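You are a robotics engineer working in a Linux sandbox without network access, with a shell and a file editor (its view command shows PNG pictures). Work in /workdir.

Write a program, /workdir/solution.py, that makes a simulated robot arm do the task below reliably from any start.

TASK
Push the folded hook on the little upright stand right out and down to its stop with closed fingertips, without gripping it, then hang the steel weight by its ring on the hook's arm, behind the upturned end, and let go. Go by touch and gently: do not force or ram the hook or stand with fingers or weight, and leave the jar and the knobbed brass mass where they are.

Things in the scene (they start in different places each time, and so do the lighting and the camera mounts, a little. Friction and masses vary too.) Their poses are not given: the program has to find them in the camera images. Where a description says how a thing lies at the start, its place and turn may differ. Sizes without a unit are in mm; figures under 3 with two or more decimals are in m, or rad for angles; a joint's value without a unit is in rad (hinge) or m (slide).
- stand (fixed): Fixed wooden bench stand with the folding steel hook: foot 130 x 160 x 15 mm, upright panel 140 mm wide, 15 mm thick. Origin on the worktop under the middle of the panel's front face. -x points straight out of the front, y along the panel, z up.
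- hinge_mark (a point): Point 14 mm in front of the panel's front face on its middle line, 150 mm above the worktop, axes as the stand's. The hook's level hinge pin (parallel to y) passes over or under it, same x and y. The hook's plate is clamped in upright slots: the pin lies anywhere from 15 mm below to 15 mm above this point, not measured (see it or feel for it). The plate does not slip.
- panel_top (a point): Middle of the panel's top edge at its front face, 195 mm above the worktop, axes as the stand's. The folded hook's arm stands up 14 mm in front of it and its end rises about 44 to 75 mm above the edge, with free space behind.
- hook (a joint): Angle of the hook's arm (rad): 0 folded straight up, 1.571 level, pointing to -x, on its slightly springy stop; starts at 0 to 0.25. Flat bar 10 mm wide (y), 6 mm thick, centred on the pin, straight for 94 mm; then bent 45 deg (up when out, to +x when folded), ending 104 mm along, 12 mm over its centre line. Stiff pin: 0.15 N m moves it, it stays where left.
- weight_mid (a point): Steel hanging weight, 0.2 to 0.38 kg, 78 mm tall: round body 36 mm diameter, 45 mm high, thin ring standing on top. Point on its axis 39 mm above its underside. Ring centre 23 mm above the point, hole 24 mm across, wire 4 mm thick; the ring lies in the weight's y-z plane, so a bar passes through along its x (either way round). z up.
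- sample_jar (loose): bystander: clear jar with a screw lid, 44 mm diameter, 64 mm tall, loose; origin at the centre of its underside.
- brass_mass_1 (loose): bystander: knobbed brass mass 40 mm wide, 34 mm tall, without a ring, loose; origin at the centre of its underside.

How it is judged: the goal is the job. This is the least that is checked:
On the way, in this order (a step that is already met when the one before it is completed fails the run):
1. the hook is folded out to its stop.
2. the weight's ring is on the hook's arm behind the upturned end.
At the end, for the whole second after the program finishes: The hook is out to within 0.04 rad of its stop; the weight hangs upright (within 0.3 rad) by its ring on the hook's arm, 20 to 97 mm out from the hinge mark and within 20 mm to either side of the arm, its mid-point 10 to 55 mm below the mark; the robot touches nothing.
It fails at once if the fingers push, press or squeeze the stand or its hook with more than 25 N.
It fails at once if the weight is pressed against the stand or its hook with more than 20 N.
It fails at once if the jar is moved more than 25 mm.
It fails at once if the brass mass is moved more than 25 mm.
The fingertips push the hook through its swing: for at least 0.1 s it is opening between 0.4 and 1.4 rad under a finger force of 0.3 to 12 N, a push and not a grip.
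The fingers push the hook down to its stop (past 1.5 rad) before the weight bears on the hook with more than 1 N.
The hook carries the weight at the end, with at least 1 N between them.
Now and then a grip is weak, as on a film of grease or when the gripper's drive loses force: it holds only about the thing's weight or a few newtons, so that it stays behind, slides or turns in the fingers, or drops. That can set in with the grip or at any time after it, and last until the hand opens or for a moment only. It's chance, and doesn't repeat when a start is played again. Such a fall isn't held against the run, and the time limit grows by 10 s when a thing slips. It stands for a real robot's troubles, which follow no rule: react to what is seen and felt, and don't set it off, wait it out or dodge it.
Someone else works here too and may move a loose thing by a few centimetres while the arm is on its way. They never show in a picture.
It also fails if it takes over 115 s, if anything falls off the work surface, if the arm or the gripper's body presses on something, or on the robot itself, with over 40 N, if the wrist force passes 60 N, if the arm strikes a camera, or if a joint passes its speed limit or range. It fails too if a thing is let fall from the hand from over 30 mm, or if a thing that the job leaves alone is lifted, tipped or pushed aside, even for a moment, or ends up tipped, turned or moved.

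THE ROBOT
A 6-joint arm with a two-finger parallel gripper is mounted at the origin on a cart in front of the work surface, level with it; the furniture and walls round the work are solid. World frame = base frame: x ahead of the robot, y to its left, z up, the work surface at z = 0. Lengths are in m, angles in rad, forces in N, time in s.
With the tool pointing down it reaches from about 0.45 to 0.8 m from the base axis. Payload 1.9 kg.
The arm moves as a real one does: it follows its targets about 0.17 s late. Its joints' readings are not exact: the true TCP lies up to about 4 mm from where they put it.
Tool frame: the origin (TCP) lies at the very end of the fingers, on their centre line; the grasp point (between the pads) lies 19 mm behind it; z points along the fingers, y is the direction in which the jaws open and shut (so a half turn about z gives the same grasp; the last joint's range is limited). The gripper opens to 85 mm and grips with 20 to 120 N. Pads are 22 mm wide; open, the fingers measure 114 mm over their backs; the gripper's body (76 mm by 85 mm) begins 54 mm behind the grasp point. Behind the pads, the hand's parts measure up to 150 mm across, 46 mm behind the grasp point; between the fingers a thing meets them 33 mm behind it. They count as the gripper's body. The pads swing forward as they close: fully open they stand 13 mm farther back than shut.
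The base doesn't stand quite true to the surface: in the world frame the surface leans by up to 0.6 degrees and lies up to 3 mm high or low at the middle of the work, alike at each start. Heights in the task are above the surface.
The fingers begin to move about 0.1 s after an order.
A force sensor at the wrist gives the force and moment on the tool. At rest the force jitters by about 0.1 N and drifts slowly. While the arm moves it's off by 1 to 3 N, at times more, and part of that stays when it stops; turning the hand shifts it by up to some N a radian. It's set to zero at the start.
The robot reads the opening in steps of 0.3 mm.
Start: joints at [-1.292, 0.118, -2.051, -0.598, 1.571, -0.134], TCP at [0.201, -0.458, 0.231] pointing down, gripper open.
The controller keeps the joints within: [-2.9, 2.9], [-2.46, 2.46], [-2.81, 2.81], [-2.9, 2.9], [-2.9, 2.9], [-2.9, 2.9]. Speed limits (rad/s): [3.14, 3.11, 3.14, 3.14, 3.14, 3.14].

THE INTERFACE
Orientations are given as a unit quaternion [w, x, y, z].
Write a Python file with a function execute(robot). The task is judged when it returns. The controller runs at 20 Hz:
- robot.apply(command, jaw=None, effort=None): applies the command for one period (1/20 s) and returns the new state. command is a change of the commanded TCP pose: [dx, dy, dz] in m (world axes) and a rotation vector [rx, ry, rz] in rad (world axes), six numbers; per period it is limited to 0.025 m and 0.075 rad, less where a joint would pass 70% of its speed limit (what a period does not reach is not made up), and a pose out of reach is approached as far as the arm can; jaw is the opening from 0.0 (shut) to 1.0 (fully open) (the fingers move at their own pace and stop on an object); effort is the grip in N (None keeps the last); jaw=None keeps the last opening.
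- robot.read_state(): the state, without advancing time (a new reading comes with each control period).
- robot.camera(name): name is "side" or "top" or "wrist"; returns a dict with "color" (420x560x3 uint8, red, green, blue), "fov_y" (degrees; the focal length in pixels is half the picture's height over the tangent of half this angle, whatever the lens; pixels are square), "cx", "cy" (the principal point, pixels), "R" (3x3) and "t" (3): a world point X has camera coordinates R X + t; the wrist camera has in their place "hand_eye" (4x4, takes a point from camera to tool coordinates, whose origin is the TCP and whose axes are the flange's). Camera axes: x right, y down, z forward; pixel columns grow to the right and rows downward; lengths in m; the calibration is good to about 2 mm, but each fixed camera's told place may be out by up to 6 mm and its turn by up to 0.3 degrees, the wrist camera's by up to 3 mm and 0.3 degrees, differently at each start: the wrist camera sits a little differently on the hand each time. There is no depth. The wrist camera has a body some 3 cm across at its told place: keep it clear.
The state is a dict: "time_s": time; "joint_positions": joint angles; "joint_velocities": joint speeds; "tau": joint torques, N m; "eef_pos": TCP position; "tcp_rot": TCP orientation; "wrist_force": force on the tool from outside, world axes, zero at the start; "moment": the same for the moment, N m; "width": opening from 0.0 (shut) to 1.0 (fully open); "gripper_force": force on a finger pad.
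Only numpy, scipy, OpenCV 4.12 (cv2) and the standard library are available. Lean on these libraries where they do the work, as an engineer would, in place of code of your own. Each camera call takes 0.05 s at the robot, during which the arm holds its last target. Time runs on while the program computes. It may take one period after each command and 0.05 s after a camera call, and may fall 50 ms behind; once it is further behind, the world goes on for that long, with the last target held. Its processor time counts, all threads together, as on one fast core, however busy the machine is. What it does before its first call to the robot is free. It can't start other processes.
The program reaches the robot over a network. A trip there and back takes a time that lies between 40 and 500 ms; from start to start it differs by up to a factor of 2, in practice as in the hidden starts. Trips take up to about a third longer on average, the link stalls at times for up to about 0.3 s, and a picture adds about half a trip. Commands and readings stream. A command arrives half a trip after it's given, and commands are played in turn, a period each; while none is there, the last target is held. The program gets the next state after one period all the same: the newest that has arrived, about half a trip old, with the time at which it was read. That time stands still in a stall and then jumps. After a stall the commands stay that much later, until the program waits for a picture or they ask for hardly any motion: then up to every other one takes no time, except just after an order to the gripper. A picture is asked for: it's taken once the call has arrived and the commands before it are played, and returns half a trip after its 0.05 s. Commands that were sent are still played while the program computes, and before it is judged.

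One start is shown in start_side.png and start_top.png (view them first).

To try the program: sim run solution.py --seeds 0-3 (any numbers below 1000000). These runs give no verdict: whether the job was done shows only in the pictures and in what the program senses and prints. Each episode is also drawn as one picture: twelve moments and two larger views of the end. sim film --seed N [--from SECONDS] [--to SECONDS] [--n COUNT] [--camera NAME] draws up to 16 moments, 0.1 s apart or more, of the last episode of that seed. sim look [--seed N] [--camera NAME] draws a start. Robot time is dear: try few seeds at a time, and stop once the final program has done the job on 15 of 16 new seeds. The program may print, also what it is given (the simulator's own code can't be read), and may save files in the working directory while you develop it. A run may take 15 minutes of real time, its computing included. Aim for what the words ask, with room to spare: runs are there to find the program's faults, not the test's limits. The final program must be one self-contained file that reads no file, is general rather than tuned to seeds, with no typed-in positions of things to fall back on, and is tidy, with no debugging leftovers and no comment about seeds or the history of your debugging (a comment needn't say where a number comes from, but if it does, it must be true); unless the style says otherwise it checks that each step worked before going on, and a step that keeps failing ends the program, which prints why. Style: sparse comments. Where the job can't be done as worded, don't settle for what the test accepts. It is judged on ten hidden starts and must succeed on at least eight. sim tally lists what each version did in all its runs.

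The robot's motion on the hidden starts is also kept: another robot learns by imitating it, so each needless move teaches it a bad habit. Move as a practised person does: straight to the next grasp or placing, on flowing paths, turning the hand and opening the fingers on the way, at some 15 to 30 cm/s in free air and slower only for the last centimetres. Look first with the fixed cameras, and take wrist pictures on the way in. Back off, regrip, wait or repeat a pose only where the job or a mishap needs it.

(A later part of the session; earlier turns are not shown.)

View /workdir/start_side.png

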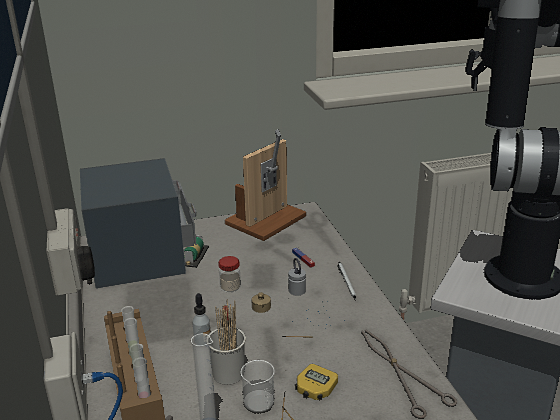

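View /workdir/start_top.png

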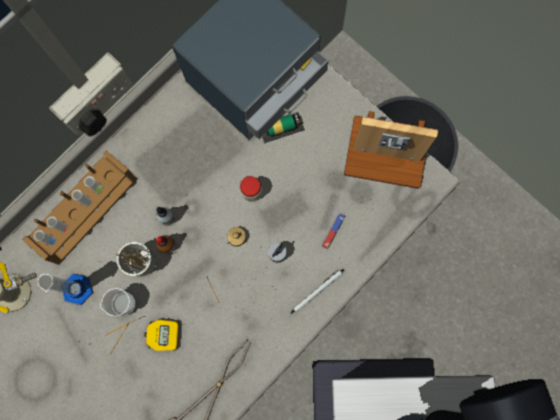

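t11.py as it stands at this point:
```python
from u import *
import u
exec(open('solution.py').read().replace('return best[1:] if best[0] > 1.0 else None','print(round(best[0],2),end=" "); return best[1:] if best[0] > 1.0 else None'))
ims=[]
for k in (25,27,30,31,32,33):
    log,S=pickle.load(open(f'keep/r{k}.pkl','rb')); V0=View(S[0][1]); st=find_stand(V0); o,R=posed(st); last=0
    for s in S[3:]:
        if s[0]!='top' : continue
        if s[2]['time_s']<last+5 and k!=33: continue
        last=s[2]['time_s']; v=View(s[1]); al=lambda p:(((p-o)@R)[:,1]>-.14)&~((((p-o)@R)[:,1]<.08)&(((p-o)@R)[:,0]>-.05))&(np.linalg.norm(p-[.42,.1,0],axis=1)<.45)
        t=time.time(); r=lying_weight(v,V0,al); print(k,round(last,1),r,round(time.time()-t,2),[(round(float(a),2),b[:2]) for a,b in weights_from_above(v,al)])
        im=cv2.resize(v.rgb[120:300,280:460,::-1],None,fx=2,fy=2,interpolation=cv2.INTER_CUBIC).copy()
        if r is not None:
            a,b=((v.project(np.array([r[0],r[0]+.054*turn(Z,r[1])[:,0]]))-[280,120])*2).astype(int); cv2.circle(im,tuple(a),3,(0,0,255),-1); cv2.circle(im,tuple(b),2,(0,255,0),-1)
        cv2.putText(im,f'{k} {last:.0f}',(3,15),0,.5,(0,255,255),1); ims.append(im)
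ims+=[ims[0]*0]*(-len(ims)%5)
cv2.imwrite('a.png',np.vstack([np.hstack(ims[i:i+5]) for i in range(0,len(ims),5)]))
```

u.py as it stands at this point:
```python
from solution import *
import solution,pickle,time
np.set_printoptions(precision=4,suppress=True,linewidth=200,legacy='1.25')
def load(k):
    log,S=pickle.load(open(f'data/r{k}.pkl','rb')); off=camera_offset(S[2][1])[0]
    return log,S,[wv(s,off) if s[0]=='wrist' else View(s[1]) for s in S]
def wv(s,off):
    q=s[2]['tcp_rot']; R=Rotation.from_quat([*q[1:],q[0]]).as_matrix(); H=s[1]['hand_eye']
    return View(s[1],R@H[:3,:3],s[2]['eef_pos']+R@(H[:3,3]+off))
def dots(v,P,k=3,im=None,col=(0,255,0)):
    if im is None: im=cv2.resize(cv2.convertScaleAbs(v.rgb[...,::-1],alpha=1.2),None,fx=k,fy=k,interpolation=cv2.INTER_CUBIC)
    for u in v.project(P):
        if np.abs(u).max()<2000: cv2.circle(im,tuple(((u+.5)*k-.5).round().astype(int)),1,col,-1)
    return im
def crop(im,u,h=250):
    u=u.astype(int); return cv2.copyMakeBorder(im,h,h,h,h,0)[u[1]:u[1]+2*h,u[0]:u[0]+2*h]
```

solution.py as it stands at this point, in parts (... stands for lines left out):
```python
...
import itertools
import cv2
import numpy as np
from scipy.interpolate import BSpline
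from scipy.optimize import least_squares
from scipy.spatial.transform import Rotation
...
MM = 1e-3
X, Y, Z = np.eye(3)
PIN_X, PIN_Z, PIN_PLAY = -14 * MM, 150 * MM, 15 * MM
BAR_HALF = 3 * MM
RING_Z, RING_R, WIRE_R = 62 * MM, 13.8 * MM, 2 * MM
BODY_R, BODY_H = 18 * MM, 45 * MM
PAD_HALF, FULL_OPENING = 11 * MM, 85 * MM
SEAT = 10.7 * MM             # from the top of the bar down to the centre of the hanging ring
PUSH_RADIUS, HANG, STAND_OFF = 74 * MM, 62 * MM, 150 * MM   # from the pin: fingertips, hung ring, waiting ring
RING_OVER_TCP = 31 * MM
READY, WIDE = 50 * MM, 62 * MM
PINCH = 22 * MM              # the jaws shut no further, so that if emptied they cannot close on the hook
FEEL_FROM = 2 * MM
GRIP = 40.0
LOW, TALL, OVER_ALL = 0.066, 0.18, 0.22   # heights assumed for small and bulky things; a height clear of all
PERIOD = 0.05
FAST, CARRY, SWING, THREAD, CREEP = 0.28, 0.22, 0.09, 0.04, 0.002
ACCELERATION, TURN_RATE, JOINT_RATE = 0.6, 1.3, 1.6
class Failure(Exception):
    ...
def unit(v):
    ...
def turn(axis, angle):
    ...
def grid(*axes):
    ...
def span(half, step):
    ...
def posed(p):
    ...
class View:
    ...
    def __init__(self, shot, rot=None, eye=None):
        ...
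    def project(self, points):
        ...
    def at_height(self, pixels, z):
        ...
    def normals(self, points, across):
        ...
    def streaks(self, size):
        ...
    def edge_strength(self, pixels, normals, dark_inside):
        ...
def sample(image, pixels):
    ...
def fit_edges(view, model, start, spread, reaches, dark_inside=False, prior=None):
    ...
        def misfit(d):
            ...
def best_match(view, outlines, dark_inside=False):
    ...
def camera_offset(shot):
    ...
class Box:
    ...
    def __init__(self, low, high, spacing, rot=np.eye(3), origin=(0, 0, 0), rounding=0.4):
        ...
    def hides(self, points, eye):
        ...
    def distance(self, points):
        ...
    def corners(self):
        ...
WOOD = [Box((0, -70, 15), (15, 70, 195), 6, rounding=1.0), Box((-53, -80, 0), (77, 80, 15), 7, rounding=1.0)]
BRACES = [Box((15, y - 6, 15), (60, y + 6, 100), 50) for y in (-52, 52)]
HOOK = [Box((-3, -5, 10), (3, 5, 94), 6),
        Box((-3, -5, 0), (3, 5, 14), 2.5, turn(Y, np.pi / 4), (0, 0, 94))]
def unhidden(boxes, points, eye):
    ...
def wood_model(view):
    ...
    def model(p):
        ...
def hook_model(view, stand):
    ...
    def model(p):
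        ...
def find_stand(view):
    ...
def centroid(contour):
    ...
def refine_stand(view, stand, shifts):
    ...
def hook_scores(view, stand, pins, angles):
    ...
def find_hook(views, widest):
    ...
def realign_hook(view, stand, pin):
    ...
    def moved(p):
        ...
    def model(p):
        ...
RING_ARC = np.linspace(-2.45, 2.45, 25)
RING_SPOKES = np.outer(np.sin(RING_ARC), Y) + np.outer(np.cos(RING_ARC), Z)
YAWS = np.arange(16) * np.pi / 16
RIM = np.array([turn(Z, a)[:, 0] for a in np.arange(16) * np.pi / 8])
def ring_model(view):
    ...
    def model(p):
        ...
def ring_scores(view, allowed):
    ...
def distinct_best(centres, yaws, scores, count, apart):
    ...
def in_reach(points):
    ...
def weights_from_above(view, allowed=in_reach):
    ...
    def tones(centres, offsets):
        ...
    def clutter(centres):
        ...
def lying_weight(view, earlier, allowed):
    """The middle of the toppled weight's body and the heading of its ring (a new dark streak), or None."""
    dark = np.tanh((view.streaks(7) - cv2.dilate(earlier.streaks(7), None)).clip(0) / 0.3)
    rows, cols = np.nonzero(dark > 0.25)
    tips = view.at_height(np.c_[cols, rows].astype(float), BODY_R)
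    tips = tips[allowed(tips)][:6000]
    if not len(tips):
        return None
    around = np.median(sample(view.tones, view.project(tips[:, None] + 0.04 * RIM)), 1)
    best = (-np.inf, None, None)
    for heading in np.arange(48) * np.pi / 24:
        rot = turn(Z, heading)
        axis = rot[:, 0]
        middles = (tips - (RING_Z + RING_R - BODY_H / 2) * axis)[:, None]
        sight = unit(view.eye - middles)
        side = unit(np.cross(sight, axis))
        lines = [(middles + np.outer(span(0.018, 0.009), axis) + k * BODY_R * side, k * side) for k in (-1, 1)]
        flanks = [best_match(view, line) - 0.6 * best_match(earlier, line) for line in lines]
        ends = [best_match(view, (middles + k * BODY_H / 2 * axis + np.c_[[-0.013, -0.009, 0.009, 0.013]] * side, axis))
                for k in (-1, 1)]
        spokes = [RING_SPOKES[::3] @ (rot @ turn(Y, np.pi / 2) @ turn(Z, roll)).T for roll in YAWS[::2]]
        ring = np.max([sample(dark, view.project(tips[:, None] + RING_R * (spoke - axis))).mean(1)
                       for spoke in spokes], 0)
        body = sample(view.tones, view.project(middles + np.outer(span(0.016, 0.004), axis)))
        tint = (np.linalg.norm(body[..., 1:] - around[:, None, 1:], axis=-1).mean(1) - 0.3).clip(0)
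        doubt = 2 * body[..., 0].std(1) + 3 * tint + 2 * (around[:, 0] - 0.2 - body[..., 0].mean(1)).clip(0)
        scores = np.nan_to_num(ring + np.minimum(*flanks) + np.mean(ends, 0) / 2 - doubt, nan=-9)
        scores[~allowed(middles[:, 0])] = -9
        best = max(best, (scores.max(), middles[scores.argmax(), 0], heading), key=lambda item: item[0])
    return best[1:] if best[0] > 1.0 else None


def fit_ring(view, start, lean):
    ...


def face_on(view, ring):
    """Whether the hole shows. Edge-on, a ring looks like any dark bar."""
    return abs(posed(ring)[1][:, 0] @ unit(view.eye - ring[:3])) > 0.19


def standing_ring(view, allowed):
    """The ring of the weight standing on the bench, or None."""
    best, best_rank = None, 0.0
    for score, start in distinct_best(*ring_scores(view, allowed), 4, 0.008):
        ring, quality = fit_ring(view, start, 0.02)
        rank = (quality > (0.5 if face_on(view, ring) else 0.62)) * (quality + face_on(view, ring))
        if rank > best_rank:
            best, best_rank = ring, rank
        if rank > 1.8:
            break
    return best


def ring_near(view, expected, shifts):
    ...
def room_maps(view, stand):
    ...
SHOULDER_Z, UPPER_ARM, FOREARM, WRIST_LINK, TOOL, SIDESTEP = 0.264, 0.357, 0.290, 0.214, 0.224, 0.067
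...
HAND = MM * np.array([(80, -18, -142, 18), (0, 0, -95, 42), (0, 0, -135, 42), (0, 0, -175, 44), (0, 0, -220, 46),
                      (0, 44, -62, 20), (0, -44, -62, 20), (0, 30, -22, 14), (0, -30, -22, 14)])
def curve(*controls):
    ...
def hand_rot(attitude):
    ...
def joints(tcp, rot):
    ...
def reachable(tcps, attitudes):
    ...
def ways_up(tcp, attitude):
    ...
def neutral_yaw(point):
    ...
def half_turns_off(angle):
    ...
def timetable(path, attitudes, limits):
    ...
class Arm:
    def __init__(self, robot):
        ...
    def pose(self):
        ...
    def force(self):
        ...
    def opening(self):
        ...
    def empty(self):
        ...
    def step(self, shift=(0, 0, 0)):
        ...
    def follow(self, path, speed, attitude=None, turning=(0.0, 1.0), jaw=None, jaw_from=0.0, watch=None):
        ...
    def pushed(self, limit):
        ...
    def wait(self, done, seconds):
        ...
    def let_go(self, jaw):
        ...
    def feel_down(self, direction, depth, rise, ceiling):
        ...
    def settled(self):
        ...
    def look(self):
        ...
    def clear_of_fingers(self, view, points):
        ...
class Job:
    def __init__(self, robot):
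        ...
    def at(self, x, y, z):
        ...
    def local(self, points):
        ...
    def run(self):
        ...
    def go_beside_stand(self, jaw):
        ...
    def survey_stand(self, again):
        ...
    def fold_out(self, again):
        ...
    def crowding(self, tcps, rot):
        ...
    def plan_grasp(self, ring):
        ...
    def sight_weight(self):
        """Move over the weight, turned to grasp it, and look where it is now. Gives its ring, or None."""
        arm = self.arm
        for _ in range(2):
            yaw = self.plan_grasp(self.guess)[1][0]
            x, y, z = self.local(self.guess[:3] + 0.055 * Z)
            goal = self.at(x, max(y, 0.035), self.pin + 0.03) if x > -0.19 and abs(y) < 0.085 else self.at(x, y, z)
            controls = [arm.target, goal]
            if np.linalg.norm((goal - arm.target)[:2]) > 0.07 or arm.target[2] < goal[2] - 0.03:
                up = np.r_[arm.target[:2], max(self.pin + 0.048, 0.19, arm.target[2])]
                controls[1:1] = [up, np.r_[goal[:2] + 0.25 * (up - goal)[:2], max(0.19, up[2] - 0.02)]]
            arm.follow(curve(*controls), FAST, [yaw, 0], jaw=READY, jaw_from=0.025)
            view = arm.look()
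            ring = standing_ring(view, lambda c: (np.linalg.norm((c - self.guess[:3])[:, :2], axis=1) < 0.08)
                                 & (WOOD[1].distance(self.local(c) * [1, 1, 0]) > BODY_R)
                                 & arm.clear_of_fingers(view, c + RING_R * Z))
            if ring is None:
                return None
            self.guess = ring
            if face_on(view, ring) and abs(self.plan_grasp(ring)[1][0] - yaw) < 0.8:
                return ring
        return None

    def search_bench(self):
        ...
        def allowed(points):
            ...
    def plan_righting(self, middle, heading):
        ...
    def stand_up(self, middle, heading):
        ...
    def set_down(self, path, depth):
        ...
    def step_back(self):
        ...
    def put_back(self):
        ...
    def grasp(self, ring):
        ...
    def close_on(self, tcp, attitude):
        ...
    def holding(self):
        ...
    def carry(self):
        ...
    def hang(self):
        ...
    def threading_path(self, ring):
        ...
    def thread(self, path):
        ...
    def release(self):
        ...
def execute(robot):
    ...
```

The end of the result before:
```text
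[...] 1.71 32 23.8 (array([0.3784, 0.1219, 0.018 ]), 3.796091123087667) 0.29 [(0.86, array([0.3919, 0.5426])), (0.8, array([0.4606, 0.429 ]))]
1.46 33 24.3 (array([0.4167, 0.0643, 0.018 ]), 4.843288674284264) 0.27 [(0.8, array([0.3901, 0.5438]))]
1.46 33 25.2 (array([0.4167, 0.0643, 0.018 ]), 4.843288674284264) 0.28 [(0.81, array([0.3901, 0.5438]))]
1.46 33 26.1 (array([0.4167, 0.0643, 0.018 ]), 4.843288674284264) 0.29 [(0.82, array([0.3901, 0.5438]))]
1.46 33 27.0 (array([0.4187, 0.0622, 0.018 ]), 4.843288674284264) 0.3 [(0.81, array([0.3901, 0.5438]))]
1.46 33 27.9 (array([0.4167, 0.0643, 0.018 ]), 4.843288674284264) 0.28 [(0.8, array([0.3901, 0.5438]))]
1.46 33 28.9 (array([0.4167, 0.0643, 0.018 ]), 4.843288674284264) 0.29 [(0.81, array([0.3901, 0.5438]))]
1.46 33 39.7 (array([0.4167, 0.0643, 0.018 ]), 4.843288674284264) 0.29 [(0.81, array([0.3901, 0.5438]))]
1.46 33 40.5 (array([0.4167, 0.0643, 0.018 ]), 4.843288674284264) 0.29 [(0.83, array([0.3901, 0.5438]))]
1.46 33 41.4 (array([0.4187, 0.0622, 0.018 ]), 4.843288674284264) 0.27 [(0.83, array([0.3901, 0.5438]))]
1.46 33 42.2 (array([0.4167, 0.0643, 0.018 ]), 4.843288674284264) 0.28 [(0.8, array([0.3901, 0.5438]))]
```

```bash
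cd /workdir && python3 - <<'E'
s=open('solution.py').read()
def rep(a,b):
    global s
    assert s.count(a)==1,a
    s=s.replace(a,b)
rep("""        body = sample(view.tones, view.project(middles + np.outer(span(0.016, 0.004), axis)))
""","""        spine = view.project(middles + np.outer(span(0.016, 0.004), axis))
        body = sample(view.tones, spine)
        new = np.tanh(np.linalg.norm(body - sample(earlier.tones, spine), axis=-1) / 0.1).mean(1)
""")
rep("np.mean(ends, 0) / 2 - doubt, nan=-9)","np.mean(ends, 0) / 2 + new / 2 - doubt, nan=-9)")
open('solution.py','w').write(s)
E
python3 t11.py | cut -c1-90
```

```text
1.69 25 23.2 (array([0.3523, 0.2178, 0.018 ]), 1.9634954084936205) 0.24 []
1.7 30 24.9 (array([0.4726, 0.158 , 0.018 ]), 0.1308996938995747) 0.32 [(0.97, array([0.53
1.71 30 46.0 (array([0.4705, 0.158 , 0.018 ]), 0.1308996938995747) 0.29 [(0.97, array([0.5
1.62 31 24.2 (array([ 0.474 , -0.0358,  0.018 ]), 4.71238898038469) 0.45 [(0.73, array([0.
1.54 31 46.9 (array([0.4881, 0.0728, 0.018 ]), 0.0) 0.45 [(0.72, array([0.3833, 0.5437]))]
2.04 32 23.8 (array([0.3784, 0.1219, 0.018 ]), 3.796091123087667) 0.28 [(0.86, array([0.39
1.89 33 24.3 (array([0.4187, 0.0622, 0.018 ]), 4.843288674284264) 0.28 [(0.8, array([0.390
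1.9 33 25.2 (array([0.4167, 0.0643, 0.018 ]), 4.843288674284264) 0.29 [(0.81, array([0.390
1.9 33 26.1 (array([0.4167, 0.0643, 0.018 ]), 4.843288674284264) 0.29 [(0.82, array([0.390
1.9 33 27.0 (array([0.4187, 0.0622, 0.018 ]), 4.843288674284264) 0.3 [(0.81, array([0.3901
1.9 33 27.9 (array([0.4167, 0.0643, 0.018 ]), 4.843288674284264) 0.29 [(0.8, array([0.3901
1.89 33 28.9 (array([0.4187, 0.0622, 0.018 ]), 4.843288674284264) 0.29 [(0.81, array([0.39
1.9 33 39.7 (array([0.4167, 0.0643, 0.018 ]), 4.843288674284264) 0.3 [(0.81, array([0.3901
1.9 33 40.5 (array([0.4187, 0.0622, 0.018 ]), 4.843288674284264) 0.3 [(0.83, array([0.3901
1.89 33 41.4 (array([0.4187, 0.0622, 0.018 ]), 4.843288674284264) 0.29 [(0.83, array([0.39
1.89 33 42.2 (array([0.4167, 0.0643, 0.018 ]), 4.843288674284264) 0.29 [(0.8, array([0.390
```

```bash
cd /workdir && cat > t14.py <<'E'
from u import *
import glob
def rimq(v,r):
    c=r[:3]+(BODY_H-RING_Z)*Z; R=np.array([turn(Z,a)[:,0] for a in np.arange(32)*np.pi/16])
    sh=grid(span(.002,.001),span(.002,.001),[0])
    return max(best_match(v,(c+sh[:,None]+rr*R,np.broadcast_to(R,(len(sh),32,3)))).max() for rr in (.0175,))
ims=[]
for f in sorted(glob.glob('data/r*.pkl'))+glob.glob('keep/r3[01].pkl'):
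    log,S=pickle.load(open(f,'rb')); off=camera_offset(S[2][1])[0]
    for s in S[4:]:
        if s[0]!='wrist' or not(.5<s[2]['width']<.68) or s[2]['eef_pos'][2]>.2: continue
        v=wv(s,off); p=s[2]['eef_pos']
        out=[]
        for sc,st in distinct_best(*ring_scores(v,lambda c:np.linalg.norm((c-p)[:,:2],axis=1)<.08),4,.008):
            r,q=fit_ring(v,st,.02); out.append((round(q,2),int(face_on(v,r)),round(float(rimq(v,r)),2)))
        print(f,round(s[2]['time_s'],1),round(p[2],3),out)
        if 'keep' in f: ims.append(v.rgb[...,::-1])
cv2.imwrite('a.png',np.hstack(ims[:4]))
E
python3 t14.py
```

View /workdir/a.png

```text
data/r0.pkl 11.6 0.118 [(0.66, 0, 0.18), (0.94, 1, 0.4), (0.78, 0, 0.28), (0.62, 0, 0.3)]
data/r0.pkl 21.7 0.188 [(0.51, 0, 0.22), (0.51, 0, 0.2), (0.51, 0, 0.27), (0.51, 0, 0.22)]
data/r1.pkl 14.1 0.118 [(1.0, 1, 0.67), (0.72, 0, 0.18), (0.64, 0, 0.3), (0.62, 0, 0.33)]
data/r1.pkl 26.5 0.171 [(0.65, 0, 0.3), (0.71, 0, 0.2), (0.41, 1, 0.42), (0.56, 0, 0.17)]
data/r10.pkl 13.7 0.117 [(0.75, 0, 0.23), (1.0, 1, 0.65), (0.59, 0, 0.25), (0.8, 0, 0.16)]
data/r10.pkl 24.6 0.177 [(0.63, 0, 0.22), (0.46, 0, 0.34), (0.58, 0, 0.16), (0.57, 0, 0.23)]
data/r11.pkl 14.4 0.118 [(0.68, 0, 0.26), (0.66, 0, 0.26), (0.96, 1, 0.58), (0.66, 0, 0.19)]
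data/r11.pkl 25.5 0.166 [(0.84, 0, 0.35), (0.7, 0, 0.28), (0.44, 0, 0.34), (0.77, 0, 0.22)]
data/r12.pkl 13.4 0.118 [(1.0, 1, 0.7), (0.72, 0, 0.28), (0.58, 0, 0.32), (0.63, 0, 0.25)]
data/r12.pkl 23.7 0.171 [(0.71, 0, 0.28), (0.5, 0, 0.18), (0.54, 0, 0.24), (0.5, 0, 0.22)]
data/r13.pkl 13.5 0.118 [(0.71, 0, 0.22), (0.7, 0, 0.2), (0.71, 0, 0.23), (0.68, 1, 0.49)]
data/r13.pkl 25.1 0.163 [(0.68, 0, 0.31), (0.7, 0, 0.46), (0.52, 0, 0.21), (0.32, 0, 0.2)]
data/r14.pkl 13.8 0.118 [(0.72, 0, 0.23), (1.0, 1, 0.52), (0.68, 0, 0.25), (0.64, 0, 0.16)]
data/r14.pkl 25.6 0.182 [(0.68, 0, 0.15), (0.66, 0, 0.14), (0.67, 0, 0.23), (0.54, 0, 0.21)]
data/r15.pkl 15.0 0.118 [(1.0, 1, 0.66), (0.71, 0, 0.2), (0.67, 0, 0.22), (0.36, 0, 0.26)]
data/r15.pkl 26.8 0.18 [(0.49, 0, 0.21), (0.5, 0, 0.17), (0.49, 0, 0.23), (0.42, 0, 0.22)]
data/r16.pkl 15.7 0.118 [(1.0, 1, 0.63), (0.66, 0, 0.24), (0.61, 0, 0.26), (0.57, 0, 0.11)]
data/r16.pkl 28.2 0.187 [(0.48, 0, 0.29), (0.49, 0, 0.25), (0.62, 0, 0.29), (0.62, 0, 0.21)]
data/r17.pkl 13.7 0.118 [(1.0, 1, 0.7), (0.75, 0, 0.29), (0.64, 0, 0.3), (0.58, 0, 0.32)]
data/r17.pkl 23.8 0.168 [(0.64, 0, 0.44), (0.66, 0, 0.3), (0.57, 0, 0.26), (0.66, 0, 0.27)]
data/r18.pkl 13.7 0.118 [(0.73, 0, 0.26), (0.91, 1, 0.58), (0.73, 0, 0.26), (0.53, 0, 0.3)]
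data/r18.pkl 25.0 0.19 [(0.44, 0, 0.17), (0.5, 0, 0.2), (0.48, 0, 0.25), (0.41, 0, 0.2)]
data/r19.pkl 13.4 0.118 [(1.0, 1, 0.53), (0.81, 0, 0.17), (0.7, 0, 0.24), (0.62, 0, 0.35)]
data/r19.pkl 24.2 0.171 [(0.69, 0, 0.26), (0.49, 0, 0.17), (0.47, 0, 0.17), (0.41, 0, 0.23)]
data/r2.pkl 14.7 0.118 [(0.98, 1, 0.49), (0.81, 0, 0.43), (0.68, 0, 0.39), (0.6, 0, 0.33)]
data/r2.pkl 27.2 0.181 [(0.98, 0, 0.29), (0.98, 0, 0.25), (0.96, 0, 0.23), (0.61, 0, 0.17)]
data/r20.pkl 14.1 0.118 [(1.0, 1, 0.51), (0.6, 0, 0.25), (0.65, 0, 0.31), (0.46, 0, 0.13)]
data/r20.pkl 24.3 0.175 [(0.68, 0, 0.19), (0.54, 1, 0.51), (0.5, 0, 0.24), (0.49, 1, 0.46)]
data/r21.pkl 14.3 0.118 [(1.0, 1, 0.74), (0.8, 0, 0.2), (0.68, 0, 0.32), (0.53, 0, 0.32)]
data/r21.pkl 26.4 0.179 [(0.73, 0, 0.4), (0.76, 0, 0.21), (0.61, 0, 0.25), (0.66, 0, 0.23)]
data/r22.pkl 14.6 0.117 [(0.78, 0, 0.32), (1.0, 1, 0.67), (0.67, 0, 0.31), (0.57, 0, 0.33)]
data/r22.pkl 26.5 0.174 [(0.68, 0, 0.33), (0.36, 0, 0.39), (0.51, 0, 0.27), (0.44, 0, 0.2)]
data/r23.pkl 13.3 0.118 [(0.74, 0, 0.27), (1.0, 1, 0.64), (0.62, 0, 0.29), (0.56, 0, 0.28)]
data/r23.pkl 24.3 0.18 [(0.7, 0, 0.14), (0.76, 0, 0.17), (0.65, 0, 0.49), (0.74, 0, 0.17)]
data/r24.pkl 14.0 0.118 [(0.84, 0, 0.42), (1.0, 1, 0.65), (0.67, 0, 0.19), (0.71, 0, 0.39)]
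data/r24.pkl 26.1 0.179 [(0.81, 0, 0.24), (0.46, 0, 0.19), (0.49, 0, 0.19), (0.49, 0, 0.28)]
data/r25.pkl 14.4 0.118 [(0.86, 0, 0.21), (0.6, 0, 0.25), (1.0, 1, 0.49), (0.74, 0, 0.35)]
data/r25.pkl 20.7 0.118 [(0.66, 0, 0.26), (0.78, 0, 0.44), (0.68, 0, 0.3), (0.76, 0, 0.35)]
data/r25.pkl 42.6 0.118 [(0.64, 0, 0.27), (0.74, 0, 0.32), (0.9, 0, 0.17), (0.74, 0, 0.3)]
data/r25.pkl 58.1 0.163 [(0.84, 0, 0.23), (0.86, 0, 0.2), (0.33, 1, 0.14), (0.46, 0, 0.33)]
data/r26.pkl 15.0 0.118 [(0.76, 0, 0.32), (1.0, 1, 0.7), (0.68, 0, 0.33), (0.5, 0, 0.39)]
data/r26.pkl 21.4 0.118 [(0.72, 0, 0.29), (0.78, 0, 0.33), (0.56, 0, 0.3), (0.63, 0, 0.74)]
data/r26.pkl 23.4 0.115 [(1.0, 1, 0.71), (0.66, 0, 0.19), (0.7, 0, 0.36), (0.33, 0, 0.32)]
data/r26.pkl 35.8 0.187 [(0.44, 0, 0.19), (0.55, 0, 0.33), (0.44, 0, 0.21), (0.47, 0, 0.3)]
data/r27.pkl 14.7 0.118 [(1.0, 1, 0.55), (0.66, 0, 0.18), (0.74, 0, 0.29), (0.51, 0, 0.27)]
data/r27.pkl 24.1 0.19 [(1.0, 1, 0.65), (0.54, 0, 0.21), (0.53, 0, 0.2), (0.52, 0, 0.24)]
data/r27.pkl 25.8 0.191 [(0.96, 1, 0.63), (0.79, 0, 0.19), (0.46, 0, 0.28), (0.5, 0, 0.22)]
data/r27.pkl 46.3 0.196 [(0.72, 0, 0.35), (0.76, 0, 0.38), (0.62, 0, 0.39), (0.49, 0, 0.3)]
data/r28.pkl 26.6 0.118 [(0.87, 0, 0.2), (0.98, 1, 0.65), (0.7, 0, 0.29), (0.64, 0, 0.31)]
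data/r28.pkl 50.7 0.116 [(0.7, 0, 0.31), (1.0, 1, 0.65), (0.73, 0, 0.16), (0.65, 0, 0.3)]
data/r28.pkl 55.6 0.118 [(0.74, 0, 0.25), (1.0, 1, 0.66), (0.69, 0, 0.28), (0.49, 0, 0.34)]
data/r28.pkl 67.5 0.164 [(0.8, 0, 0.28), (0.6, 0, 0.33), (0.51, 0, 0.28), (0.49, 0, 0.33)]
data/r29.pkl 14.7 0.118 [(0.72, 0, 0.27), (1.0, 1, 0.57), (0.71, 0, 0.27), (0.57, 0, 0.3)]
data/r29.pkl 21.6 0.118 [(0.7, 0, 0.29), (1.0, 1, 0.6), (0.66, 0, 0.26), (0.55, 0, 0.3)]
data/r29.pkl 33.1 0.166 [(0.68, 0, 0.24), (0.57, 0, 0.28), (0.64, 0, 0.22), (0.42, 1, 0.43)]
data/r3.pkl 14.7 0.118 [(0.58, 0, 0.23), (0.66, 0, 0.24), (0.61, 0, 0.28), (0.89, 1, 0.58)]
data/r3.pkl 27.3 0.163 [(0.71, 0, 0.26), (0.56, 0, 0.14), (0.76, 0, 0.16), (0.61, 0, 0.33)]
data/r30.pkl 14.1 0.118 [(0.65, 0, 0.25), (1.0, 1, 0.72), (0.71, 0, 0.44), (0.38, 0, 0.34)]
data/r30.pkl 20.1 0.118 [(0.72, 0, 0.28), (0.71, 0, 0.35), (0.66, 0, 0.22), (0.6, 0, 0.19)]
data/r30.pkl 22.5 0.116 [(0.7, 0, 0.26), (0.64, 0, 0.14), (0.66, 0, 0.19), (0.49, 0, 0.37)]
data/r30.pkl 43.3 0.118 [(0.64, 0, 0.28), (0.74, 0, 0.39), (0.55, 0, 0.33), (0.55, 0, 0.08)]
data/r31.pkl 12.8 0.118 [(0.78, 0, 0.21), (0.96, 1, 0.79), (0.8, 0, 0.33), (0.55, 0, 0.27)]
data/r31.pkl 20.9 0.182 [(0.72, 0, 0.32), (0.6, 0, 0.27), (0.52, 0, 0.14), (0.46, 0, 0.25)]
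data/r31.pkl 22.2 0.183 [(0.73, 0, 0.2), (0.88, 0, 0.23), (0.79, 0, 0.14), (0.59, 0, 0.19)]
data/r31.pkl 42.8 0.183 [(0.73, 0, 0.36), (0.8, 0, 0.36), (0.35, 0, 0.1), (0.43, 0, 0.19)]
data/r31.pkl 44.9 0.183 [(0.72, 0, 0.37), (0.86, 0, 0.19), (0.58, 0, 0.19), (0.38, 0, 0.22)]
data/r32.pkl 14.8 0.118 [(0.71, 0, 0.43), (1.0, 1, 0.56), (0.68, 0, 0.43), (0.51, 0, 0.53)]
data/r32.pkl 21.4 0.118 [(0.58, 0, 0.22), (0.69, 0, 0.33), (0.59, 0, 0.19), (0.64, 0, 0.26)]
data/r32.pkl 43.9 0.118 [(0.58, 0, 0.27), (1.0, 1, 0.64), (0.78, 0, 0.31), (0.63, 0, 0.14)]
data/r32.pkl 55.0 0.183 [(0.46, 0, 0.23), (0.7, 0, 0.29), (0.43, 0, 0.28), (0.44, 0, 0.2)]
data/r33.pkl 13.3 0.118 [(0.72, 0, 0.35), (0.7, 0, 0.36), (0.98, 1, 0.65), (0.49, 0, 0.34)]
data/r33.pkl 19.6 0.118 [(0.6, 0, 0.29), (0.74, 0, 0.4), (0.62, 0, 0.35), (0.86, 0, 0.23)]
data/r33.pkl 22.1 0.182 [(0.68, 0, 0.31), (0.54, 0, 0.16), (0.34, 1, 0.45), (0.37, 0, 0.11)]
data/r33.pkl 37.5 0.118 [(0.73, 0, 0.26), (0.7, 0, 0.32), (0.64, 0, 0.31), (0.58, 0, 0.1)]
data/r33.pkl 58.0 0.118 [(0.77, 0, 0.3), (0.69, 0, 0.4), (0.93, 1, 0.57), (0.56, 0, 0.34)]
data/r33.pkl 59.8 0.115 [(0.64, 0, 0.26), (0.98, 1, 0.68), (0.71, 0, 0.35), (0.51, 0, 0.32)]
data/r33.pkl 70.4 0.18 [(0.68, 0, 0.28), (0.58, 0, 0.21), (0.86, 0, 0.22), (0.48, 0, 0.2)]
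data/r4.pkl 15.9 0.118 [(1.0, 1, 0.48), (0.61, 0, 0.12), (0.59, 0, 0.29), (0.54, 0, 0.19)]
data/r4.pkl 28.2 0.178 [(0.65, 0, 0.21), (0.66, 0, 0.09), (0.5, 0, 0.24), (0.52, 0, 0.19)]
data/r5.pkl 16.3 0.118 [(0.63, 0, 0.19), (1.0, 1, 0.69), (0.7, 0, 0.4), (0.64, 0, 0.34)]
data/r5.pkl 28.9 0.164 [(0.68, 0, 0.37), (0.8, 0, 0.44), (0.44, 0, 0.24), (0.41, 0, 0.26)]
data/r6.pkl 14.2 0.118 [(0.74, 0, 0.22), (1.0, 1, 0.69), (0.74, 0, 0.29), (0.6, 0, 0.36)]
data/r6.pkl 26.1 0.192 [(0.72, 0, 0.23), (0.64, 0, 0.21), (0.74, 0, 0.26), (0.82, 0, 0.21)]
data/r7.pkl 13.8 0.118 [(1.0, 1, 0.47), (0.76, 0, 0.29), (0.73, 0, 0.29), (0.5, 0, 0.08)]
data/r7.pkl 25.4 0.172 [(0.72, 0, 0.37), (0.5, 0, 0.18), (0.57, 0, 0.36), (0.4, 0, 0.44)]
data/r8.pkl 13.8 0.118 [(0.77, 0, 0.36), (1.0, 1, 0.69), (0.65, 0, 0.35), (0.68, 0, 0.34)]
data/r8.pkl 26.5 0.188 [(0.61, 0, 0.29), (0.62, 0, 0.19), (0.5, 0, 0.22), (0.57, 0, 0.29)]
data/r9.pkl 14.4 0.118 [(0.7, 0, 0.27), (1.0, 1, 0.53), (0.7, 0, 0.28), (0.63, 0, 0.15)]
data/r9.pkl 25.8 0.185 [(0.7, 0, 0.17), (0.61, 0, 0.29), (0.6, 0, 0.22), (0.46, 0, 0.3)]
keep/r30.pkl 14.1 0.118 [(0.65, 0, 0.25), (1.0, 1, 0.72), (0.71, 0, 0.44), (0.38, 0, 0.34)]
keep/r30.pkl 20.1 0.118 [(0.72, 0, 0.28), (0.71, 0, 0.35), (0.66, 0, 0.22), (0.6, 0, 0.19)]
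keep/r30.pkl 22.5 0.116 [(0.7, 0, 0.26), (0.64, 0, 0.14), (0.66, 0, 0.19), (0.49, 0, 0.37)]
keep/r30.pkl 43.3 0.118 [(0.64, 0, 0.28), (0.74, 0, 0.39), (0.55, 0, 0.33), (0.55, 0, 0.08)]
keep/r31.pkl 12.8 0.118 [(0.78, 0, 0.21), (0.96, 1, 0.79), (0.8, 0, 0.33), (0.55, 0, 0.27)]
keep/r31.pkl 20.9 0.182 [(0.72, 0, 0.32), (0.6, 0, 0.27), (0.52, 0, 0.14), (0.46, 0, 0.25)]
keep/r31.pkl 22.2 0.183 [(0.73, 0, 0.2), (0.88, 0, 0.23), (0.79, 0, 0.14), (0.59, 0, 0.19)]
keep/r31.pkl 42.8 0.183 [(0.73, 0, 0.36), (0.8, 0, 0.36), (0.35, 0, 0.1), (0.43, 0, 0.19)]
keep/r31.pkl 44.9 0.183 [(0.72, 0, 0.37), (0.86, 0, 0.19), (0.58, 0, 0.19), (0.38, 0, 0.22)]
```

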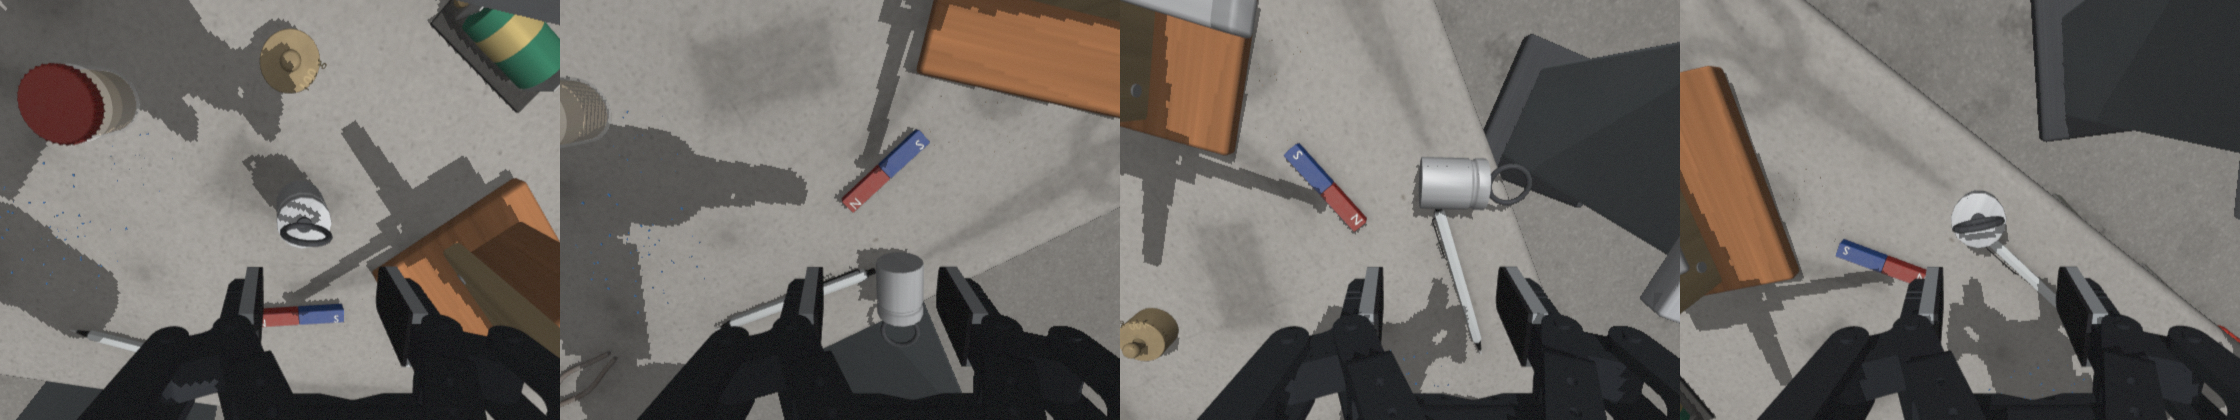

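```bash
cd /workdir && python3 - <<'E'
s=open('solution.py').read()
def rep(a,b):
    global s
    assert s.count(a)==1,a
    s=s.replace(a,b)
rep("""    best, best_rank = None, 0.0
    for score, start in distinct_best(*ring_scores(view, allowed), 4, 0.008):
        ring, quality = fit_ring(view, start, 0.02)
        rank = (quality > (0.5 if face_on(view, ring) else 0.62)) * (quality + face_on(view, ring))
        if rank > best_rank:
            best, best_rank = ring, rank
        if rank > 1.8:
            break
    return best
""","""    def on_body(centres):
        return best_match(view, (centres[:, None] + (BODY_H - RING_Z) * Z + BODY_R * RIM, RIM))

    centres, yaws, scores = ring_scores(view, allowed)
    best, best_rank = None, 0.0
    for _, start in distinct_best(centres, yaws, scores + on_body(centres), 4, 0.008):
        ring, quality = fit_ring(view, start, 0.02)
        body = on_body(ring[:3] + grid(span(0.002, 0.001), span(0.002, 0.001), [0])).max()
        rank = quality + body + 0.3 * face_on(view, ring)
        if quality > 0.5 and body > (0.3 if face_on(view, ring) else 0.5) and rank > best_rank:
            best, best_rank = ring, rank
        if best_rank > 1.7:
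            break
    return best
""")
open('solution.py','w').write(s)
E
cat > t14.py <<'E'
from u import *
import glob,v_b
src=open('solution.py').read().replace("        if quality > 0.5 and body","        OUT.append((round(quality,2),int(face_on(view,ring)),round(float(body),2)))\n        if quality > 0.5 and body"); G={'OUT':[]}; exec(src,G)
for f in sorted(glob.glob('data/r*.pkl')):
    log,S=pickle.load(open(f,'rb')); off=camera_offset(S[2][1])[0]
    for s in S[4:-1] if S[-1][0]=='wrist' and f not in('data/r30.pkl','data/r31.pkl') else S[4:]:
        if s[0]!='wrist' or not(.5<s[2]['width']<.68) or s[2]['eef_pos'][2]>.2: continue
        v=wv(s,off); p=s[2]['eef_pos']; a=Arm.__new__(Arm); a.state=s[2]
        al=lambda c:(np.linalg.norm((c-p)[:,:2],axis=1)<.08)&a.clear_of_fingers(v,c+RING_R*Z)
        G['OUT'].clear(); t=time.process_time(); r=G['standing_ring'](v,al); t=time.process_time()-t; o=v_b.standing_ring(v,al)
        print(f[5:],round(s[2]['time_s'],1),round(t,2),G['OUT'],None if r is None else 'R',None if o is None else ('O',int(face_on(v,o))), '' if r is None or o is None else (np.linalg.norm(r[:3]-o[:3])*1e3).round(1))
E
python3 t14.py
```

```text
r0.pkl 11.6 0.03 [(0.93, 1, 0.41), (0.22, 1, 0.25), (0.2, 1, 0.34), (0.13, 1, 0.19)] R ('O', 1) 0.2
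r1.pkl 14.1 0.02 [(1.0, 1, 0.69)] R ('O', 1) 0.0
r10.pkl 13.7 0.02 [(1.0, 1, 0.56)] R ('O', 1) 0.0
r11.pkl 14.4 0.04 [(0.96, 1, 0.58)] R ('O', 1) 0.0
r12.pkl 13.4 0.04 [(1.0, 1, 0.58)] R ('O', 1) 0.0
r13.pkl 13.5 0.06 [(0.68, 1, 0.5), (0.28, 0, 0.18), (0.27, 1, 0.26), (0.3, 1, 0.19)] R ('O', 1) 0.0
r14.pkl 13.8 0.02 [(1.0, 1, 0.46)] R ('O', 1) 0.0
r15.pkl 15.0 0.02 [(1.0, 1, 0.57)] R ('O', 1) 0.2
r16.pkl 15.7 0.04 [(1.0, 1, 0.57)] R ('O', 1) 0.0
r17.pkl 13.7 0.04 [(1.0, 1, 0.67)] R ('O', 1) 0.1
r18.pkl 13.7 0.04 [(0.91, 1, 0.57)] R ('O', 1) 0.2
r19.pkl 13.4 0.02 [(1.0, 1, 0.49)] R ('O', 1) 0.0
r2.pkl 14.7 0.02 [(0.98, 1, 0.5)] R ('O', 1) 0.1
r20.pkl 14.1 0.02 [(1.0, 1, 0.57)] R ('O', 1) 0.0
r21.pkl 14.3 0.02 [(1.0, 1, 0.68)] R ('O', 1) 0.0
r22.pkl 14.6 0.02 [(1.0, 1, 0.62)] R ('O', 1) 0.3
r23.pkl 13.3 0.02 [(1.0, 1, 0.59)] R ('O', 1) 0.2
r24.pkl 14.0 0.02 [(1.0, 1, 0.6)] R ('O', 1) 0.0
r25.pkl 14.4 0.02 [(1.0, 1, 0.54)] R ('O', 1) 0.0
r25.pkl 20.7 0.09 [(0.45, 0, 0.32), (0.59, 0, 0.21), (0.25, 0, 0.29), (0.44, 0, 0.19)] None None 
r25.pkl 42.6 0.09 [(0.66, 1, 0.54), (0.36, 0, 0.37), (0.44, 1, 0.37), (0.39, 1, 0.35)] R ('O', 1) 0.1
r26.pkl 15.0 0.03 [(1.0, 1, 0.56)] R ('O', 1) 0.0
r26.pkl 21.4 0.06 [(0.63, 0, 0.63), (0.3, 1, 0.44), (0.47, 0, 0.32), (0.44, 1, 0.33)] R ('O', 0) 0.0
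r26.pkl 23.4 0.02 [(1.0, 1, 0.59)] R ('O', 1) 0.0
r27.pkl 14.7 0.02 [(1.0, 1, 0.58)] R ('O', 1) 0.0
r27.pkl 24.1 0.02 [(1.0, 1, 0.62)] R ('O', 1) 0.0
r27.pkl 25.8 0.02 [(0.96, 1, 0.59)] R ('O', 1) 0.0
r28.pkl 26.6 0.02 [(0.98, 1, 0.56)] R ('O', 1) 0.1
r28.pkl 50.7 0.02 [(1.0, 1, 0.61)] R ('O', 1) 0.1
r28.pkl 55.6 0.02 [(1.0, 1, 0.62)] R ('O', 1) 0.0
r29.pkl 14.7 0.02 [(1.0, 1, 0.5)] R ('O', 1) 0.2
r29.pkl 21.6 0.02 [(1.0, 1, 0.6)] R ('O', 1) 0.0
r3.pkl 14.7 0.02 [(0.89, 1, 0.57)] R ('O', 1) 0.0
r30.pkl 14.1 0.05 [(1.0, 1, 0.63)] R ('O', 1) 0.0
r30.pkl 20.1 0.1 [(0.6, 0, 0.27), (0.51, 0, 0.29), (0.18, 0, 0.34), (0.4, 1, 0.42)] None ('O', 0) 
r30.pkl 22.5 0.1 [(0.66, 0, 0.22), (0.47, 0, 0.17), (0.66, 0, 0.17), (0.32, 0, 0.33)] None ('O', 0) 
r30.pkl 43.3 0.1 [(0.47, 1, 0.64), (0.26, 1, 0.44), (0.55, 0, 0.09), (0.52, 0, 0.07)] None None 
r31.pkl 12.8 0.03 [(0.96, 1, 0.73)] R ('O', 1) 0.5
r31.pkl 20.9 0.06 [(0.53, 0, 0.25), (0.6, 0, 0.29), (0.47, 0, 0.32), (0.59, 0, 0.28)] None ('O', 0) 
r31.pkl 22.2 0.05 [(0.88, 0, 0.26), (0.79, 0, 0.19), (0.52, 0, 0.23), (0.67, 0, 0.17)] None ('O', 0) 
r31.pkl 42.8 0.04 [(0.43, 0, 0.23), (0.45, 1, 0.23), (0.35, 0, 0.13), (0.34, 1, 0.16)] None None 
r31.pkl 44.9 0.04 [(0.86, 0, 0.18), (0.58, 0, 0.22), (0.38, 0, 0.24), (0.4, 0, 0.24)] None ('O', 0) 
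r32.pkl 14.8 0.02 [(1.0, 1, 0.52)] R ('O', 1) 0.0
r32.pkl 21.4 0.16 [(0.32, 1, 0.28), (0.46, 0, 0.23), (0.2, 1, 0.36), (0.46, 1, 0.35)] None None 
r32.pkl 43.9 0.07 [(1.0, 1, 0.61)] R ('O', 1) 0.1
r33.pkl 13.3 0.04 [(0.98, 1, 0.64)] R ('O', 1) 0.0
r33.pkl 19.6 0.07 [(0.86, 0, 0.24), (0.9, 0, 0.32), (0.5, 0, 0.27), (0.48, 0, 0.2)] None ('O', 0) 
r33.pkl 22.1 0.04 [(0.36, 1, 0.48), (0.39, 1, 0.38), (0.56, 0, 0.16), (0.37, 0, 0.15)] None None 
r33.pkl 37.5 0.05 [(0.32, 0, 0.25), (0.58, 0, 0.13), (0.24, 0, 0.25), (0.31, 0, 0.22)] None None 
r33.pkl 58.0 0.02 [(0.93, 1, 0.6)] R ('O', 1) 0.0
r33.pkl 59.8 0.02 [(0.98, 1, 0.62)] R ('O', 1) 0.2
r4.pkl 15.9 0.02 [(1.0, 1, 0.48)] R ('O', 1) 0.0
r5.pkl 16.3 0.02 [(1.0, 1, 0.65)] R ('O', 1) 0.0
r6.pkl 14.2 0.02 [(1.0, 1, 0.59)] R ('O', 1) 0.0
r7.pkl 13.8 0.04 [(1.0, 1, 0.46)] R ('O', 1) 0.0
r8.pkl 13.8 0.04 [(1.0, 1, 0.64)] R ('O', 1) 0.0
r9.pkl 14.4 0.04 [(1.0, 1, 0.58)] R ('O', 1) 0.0
```

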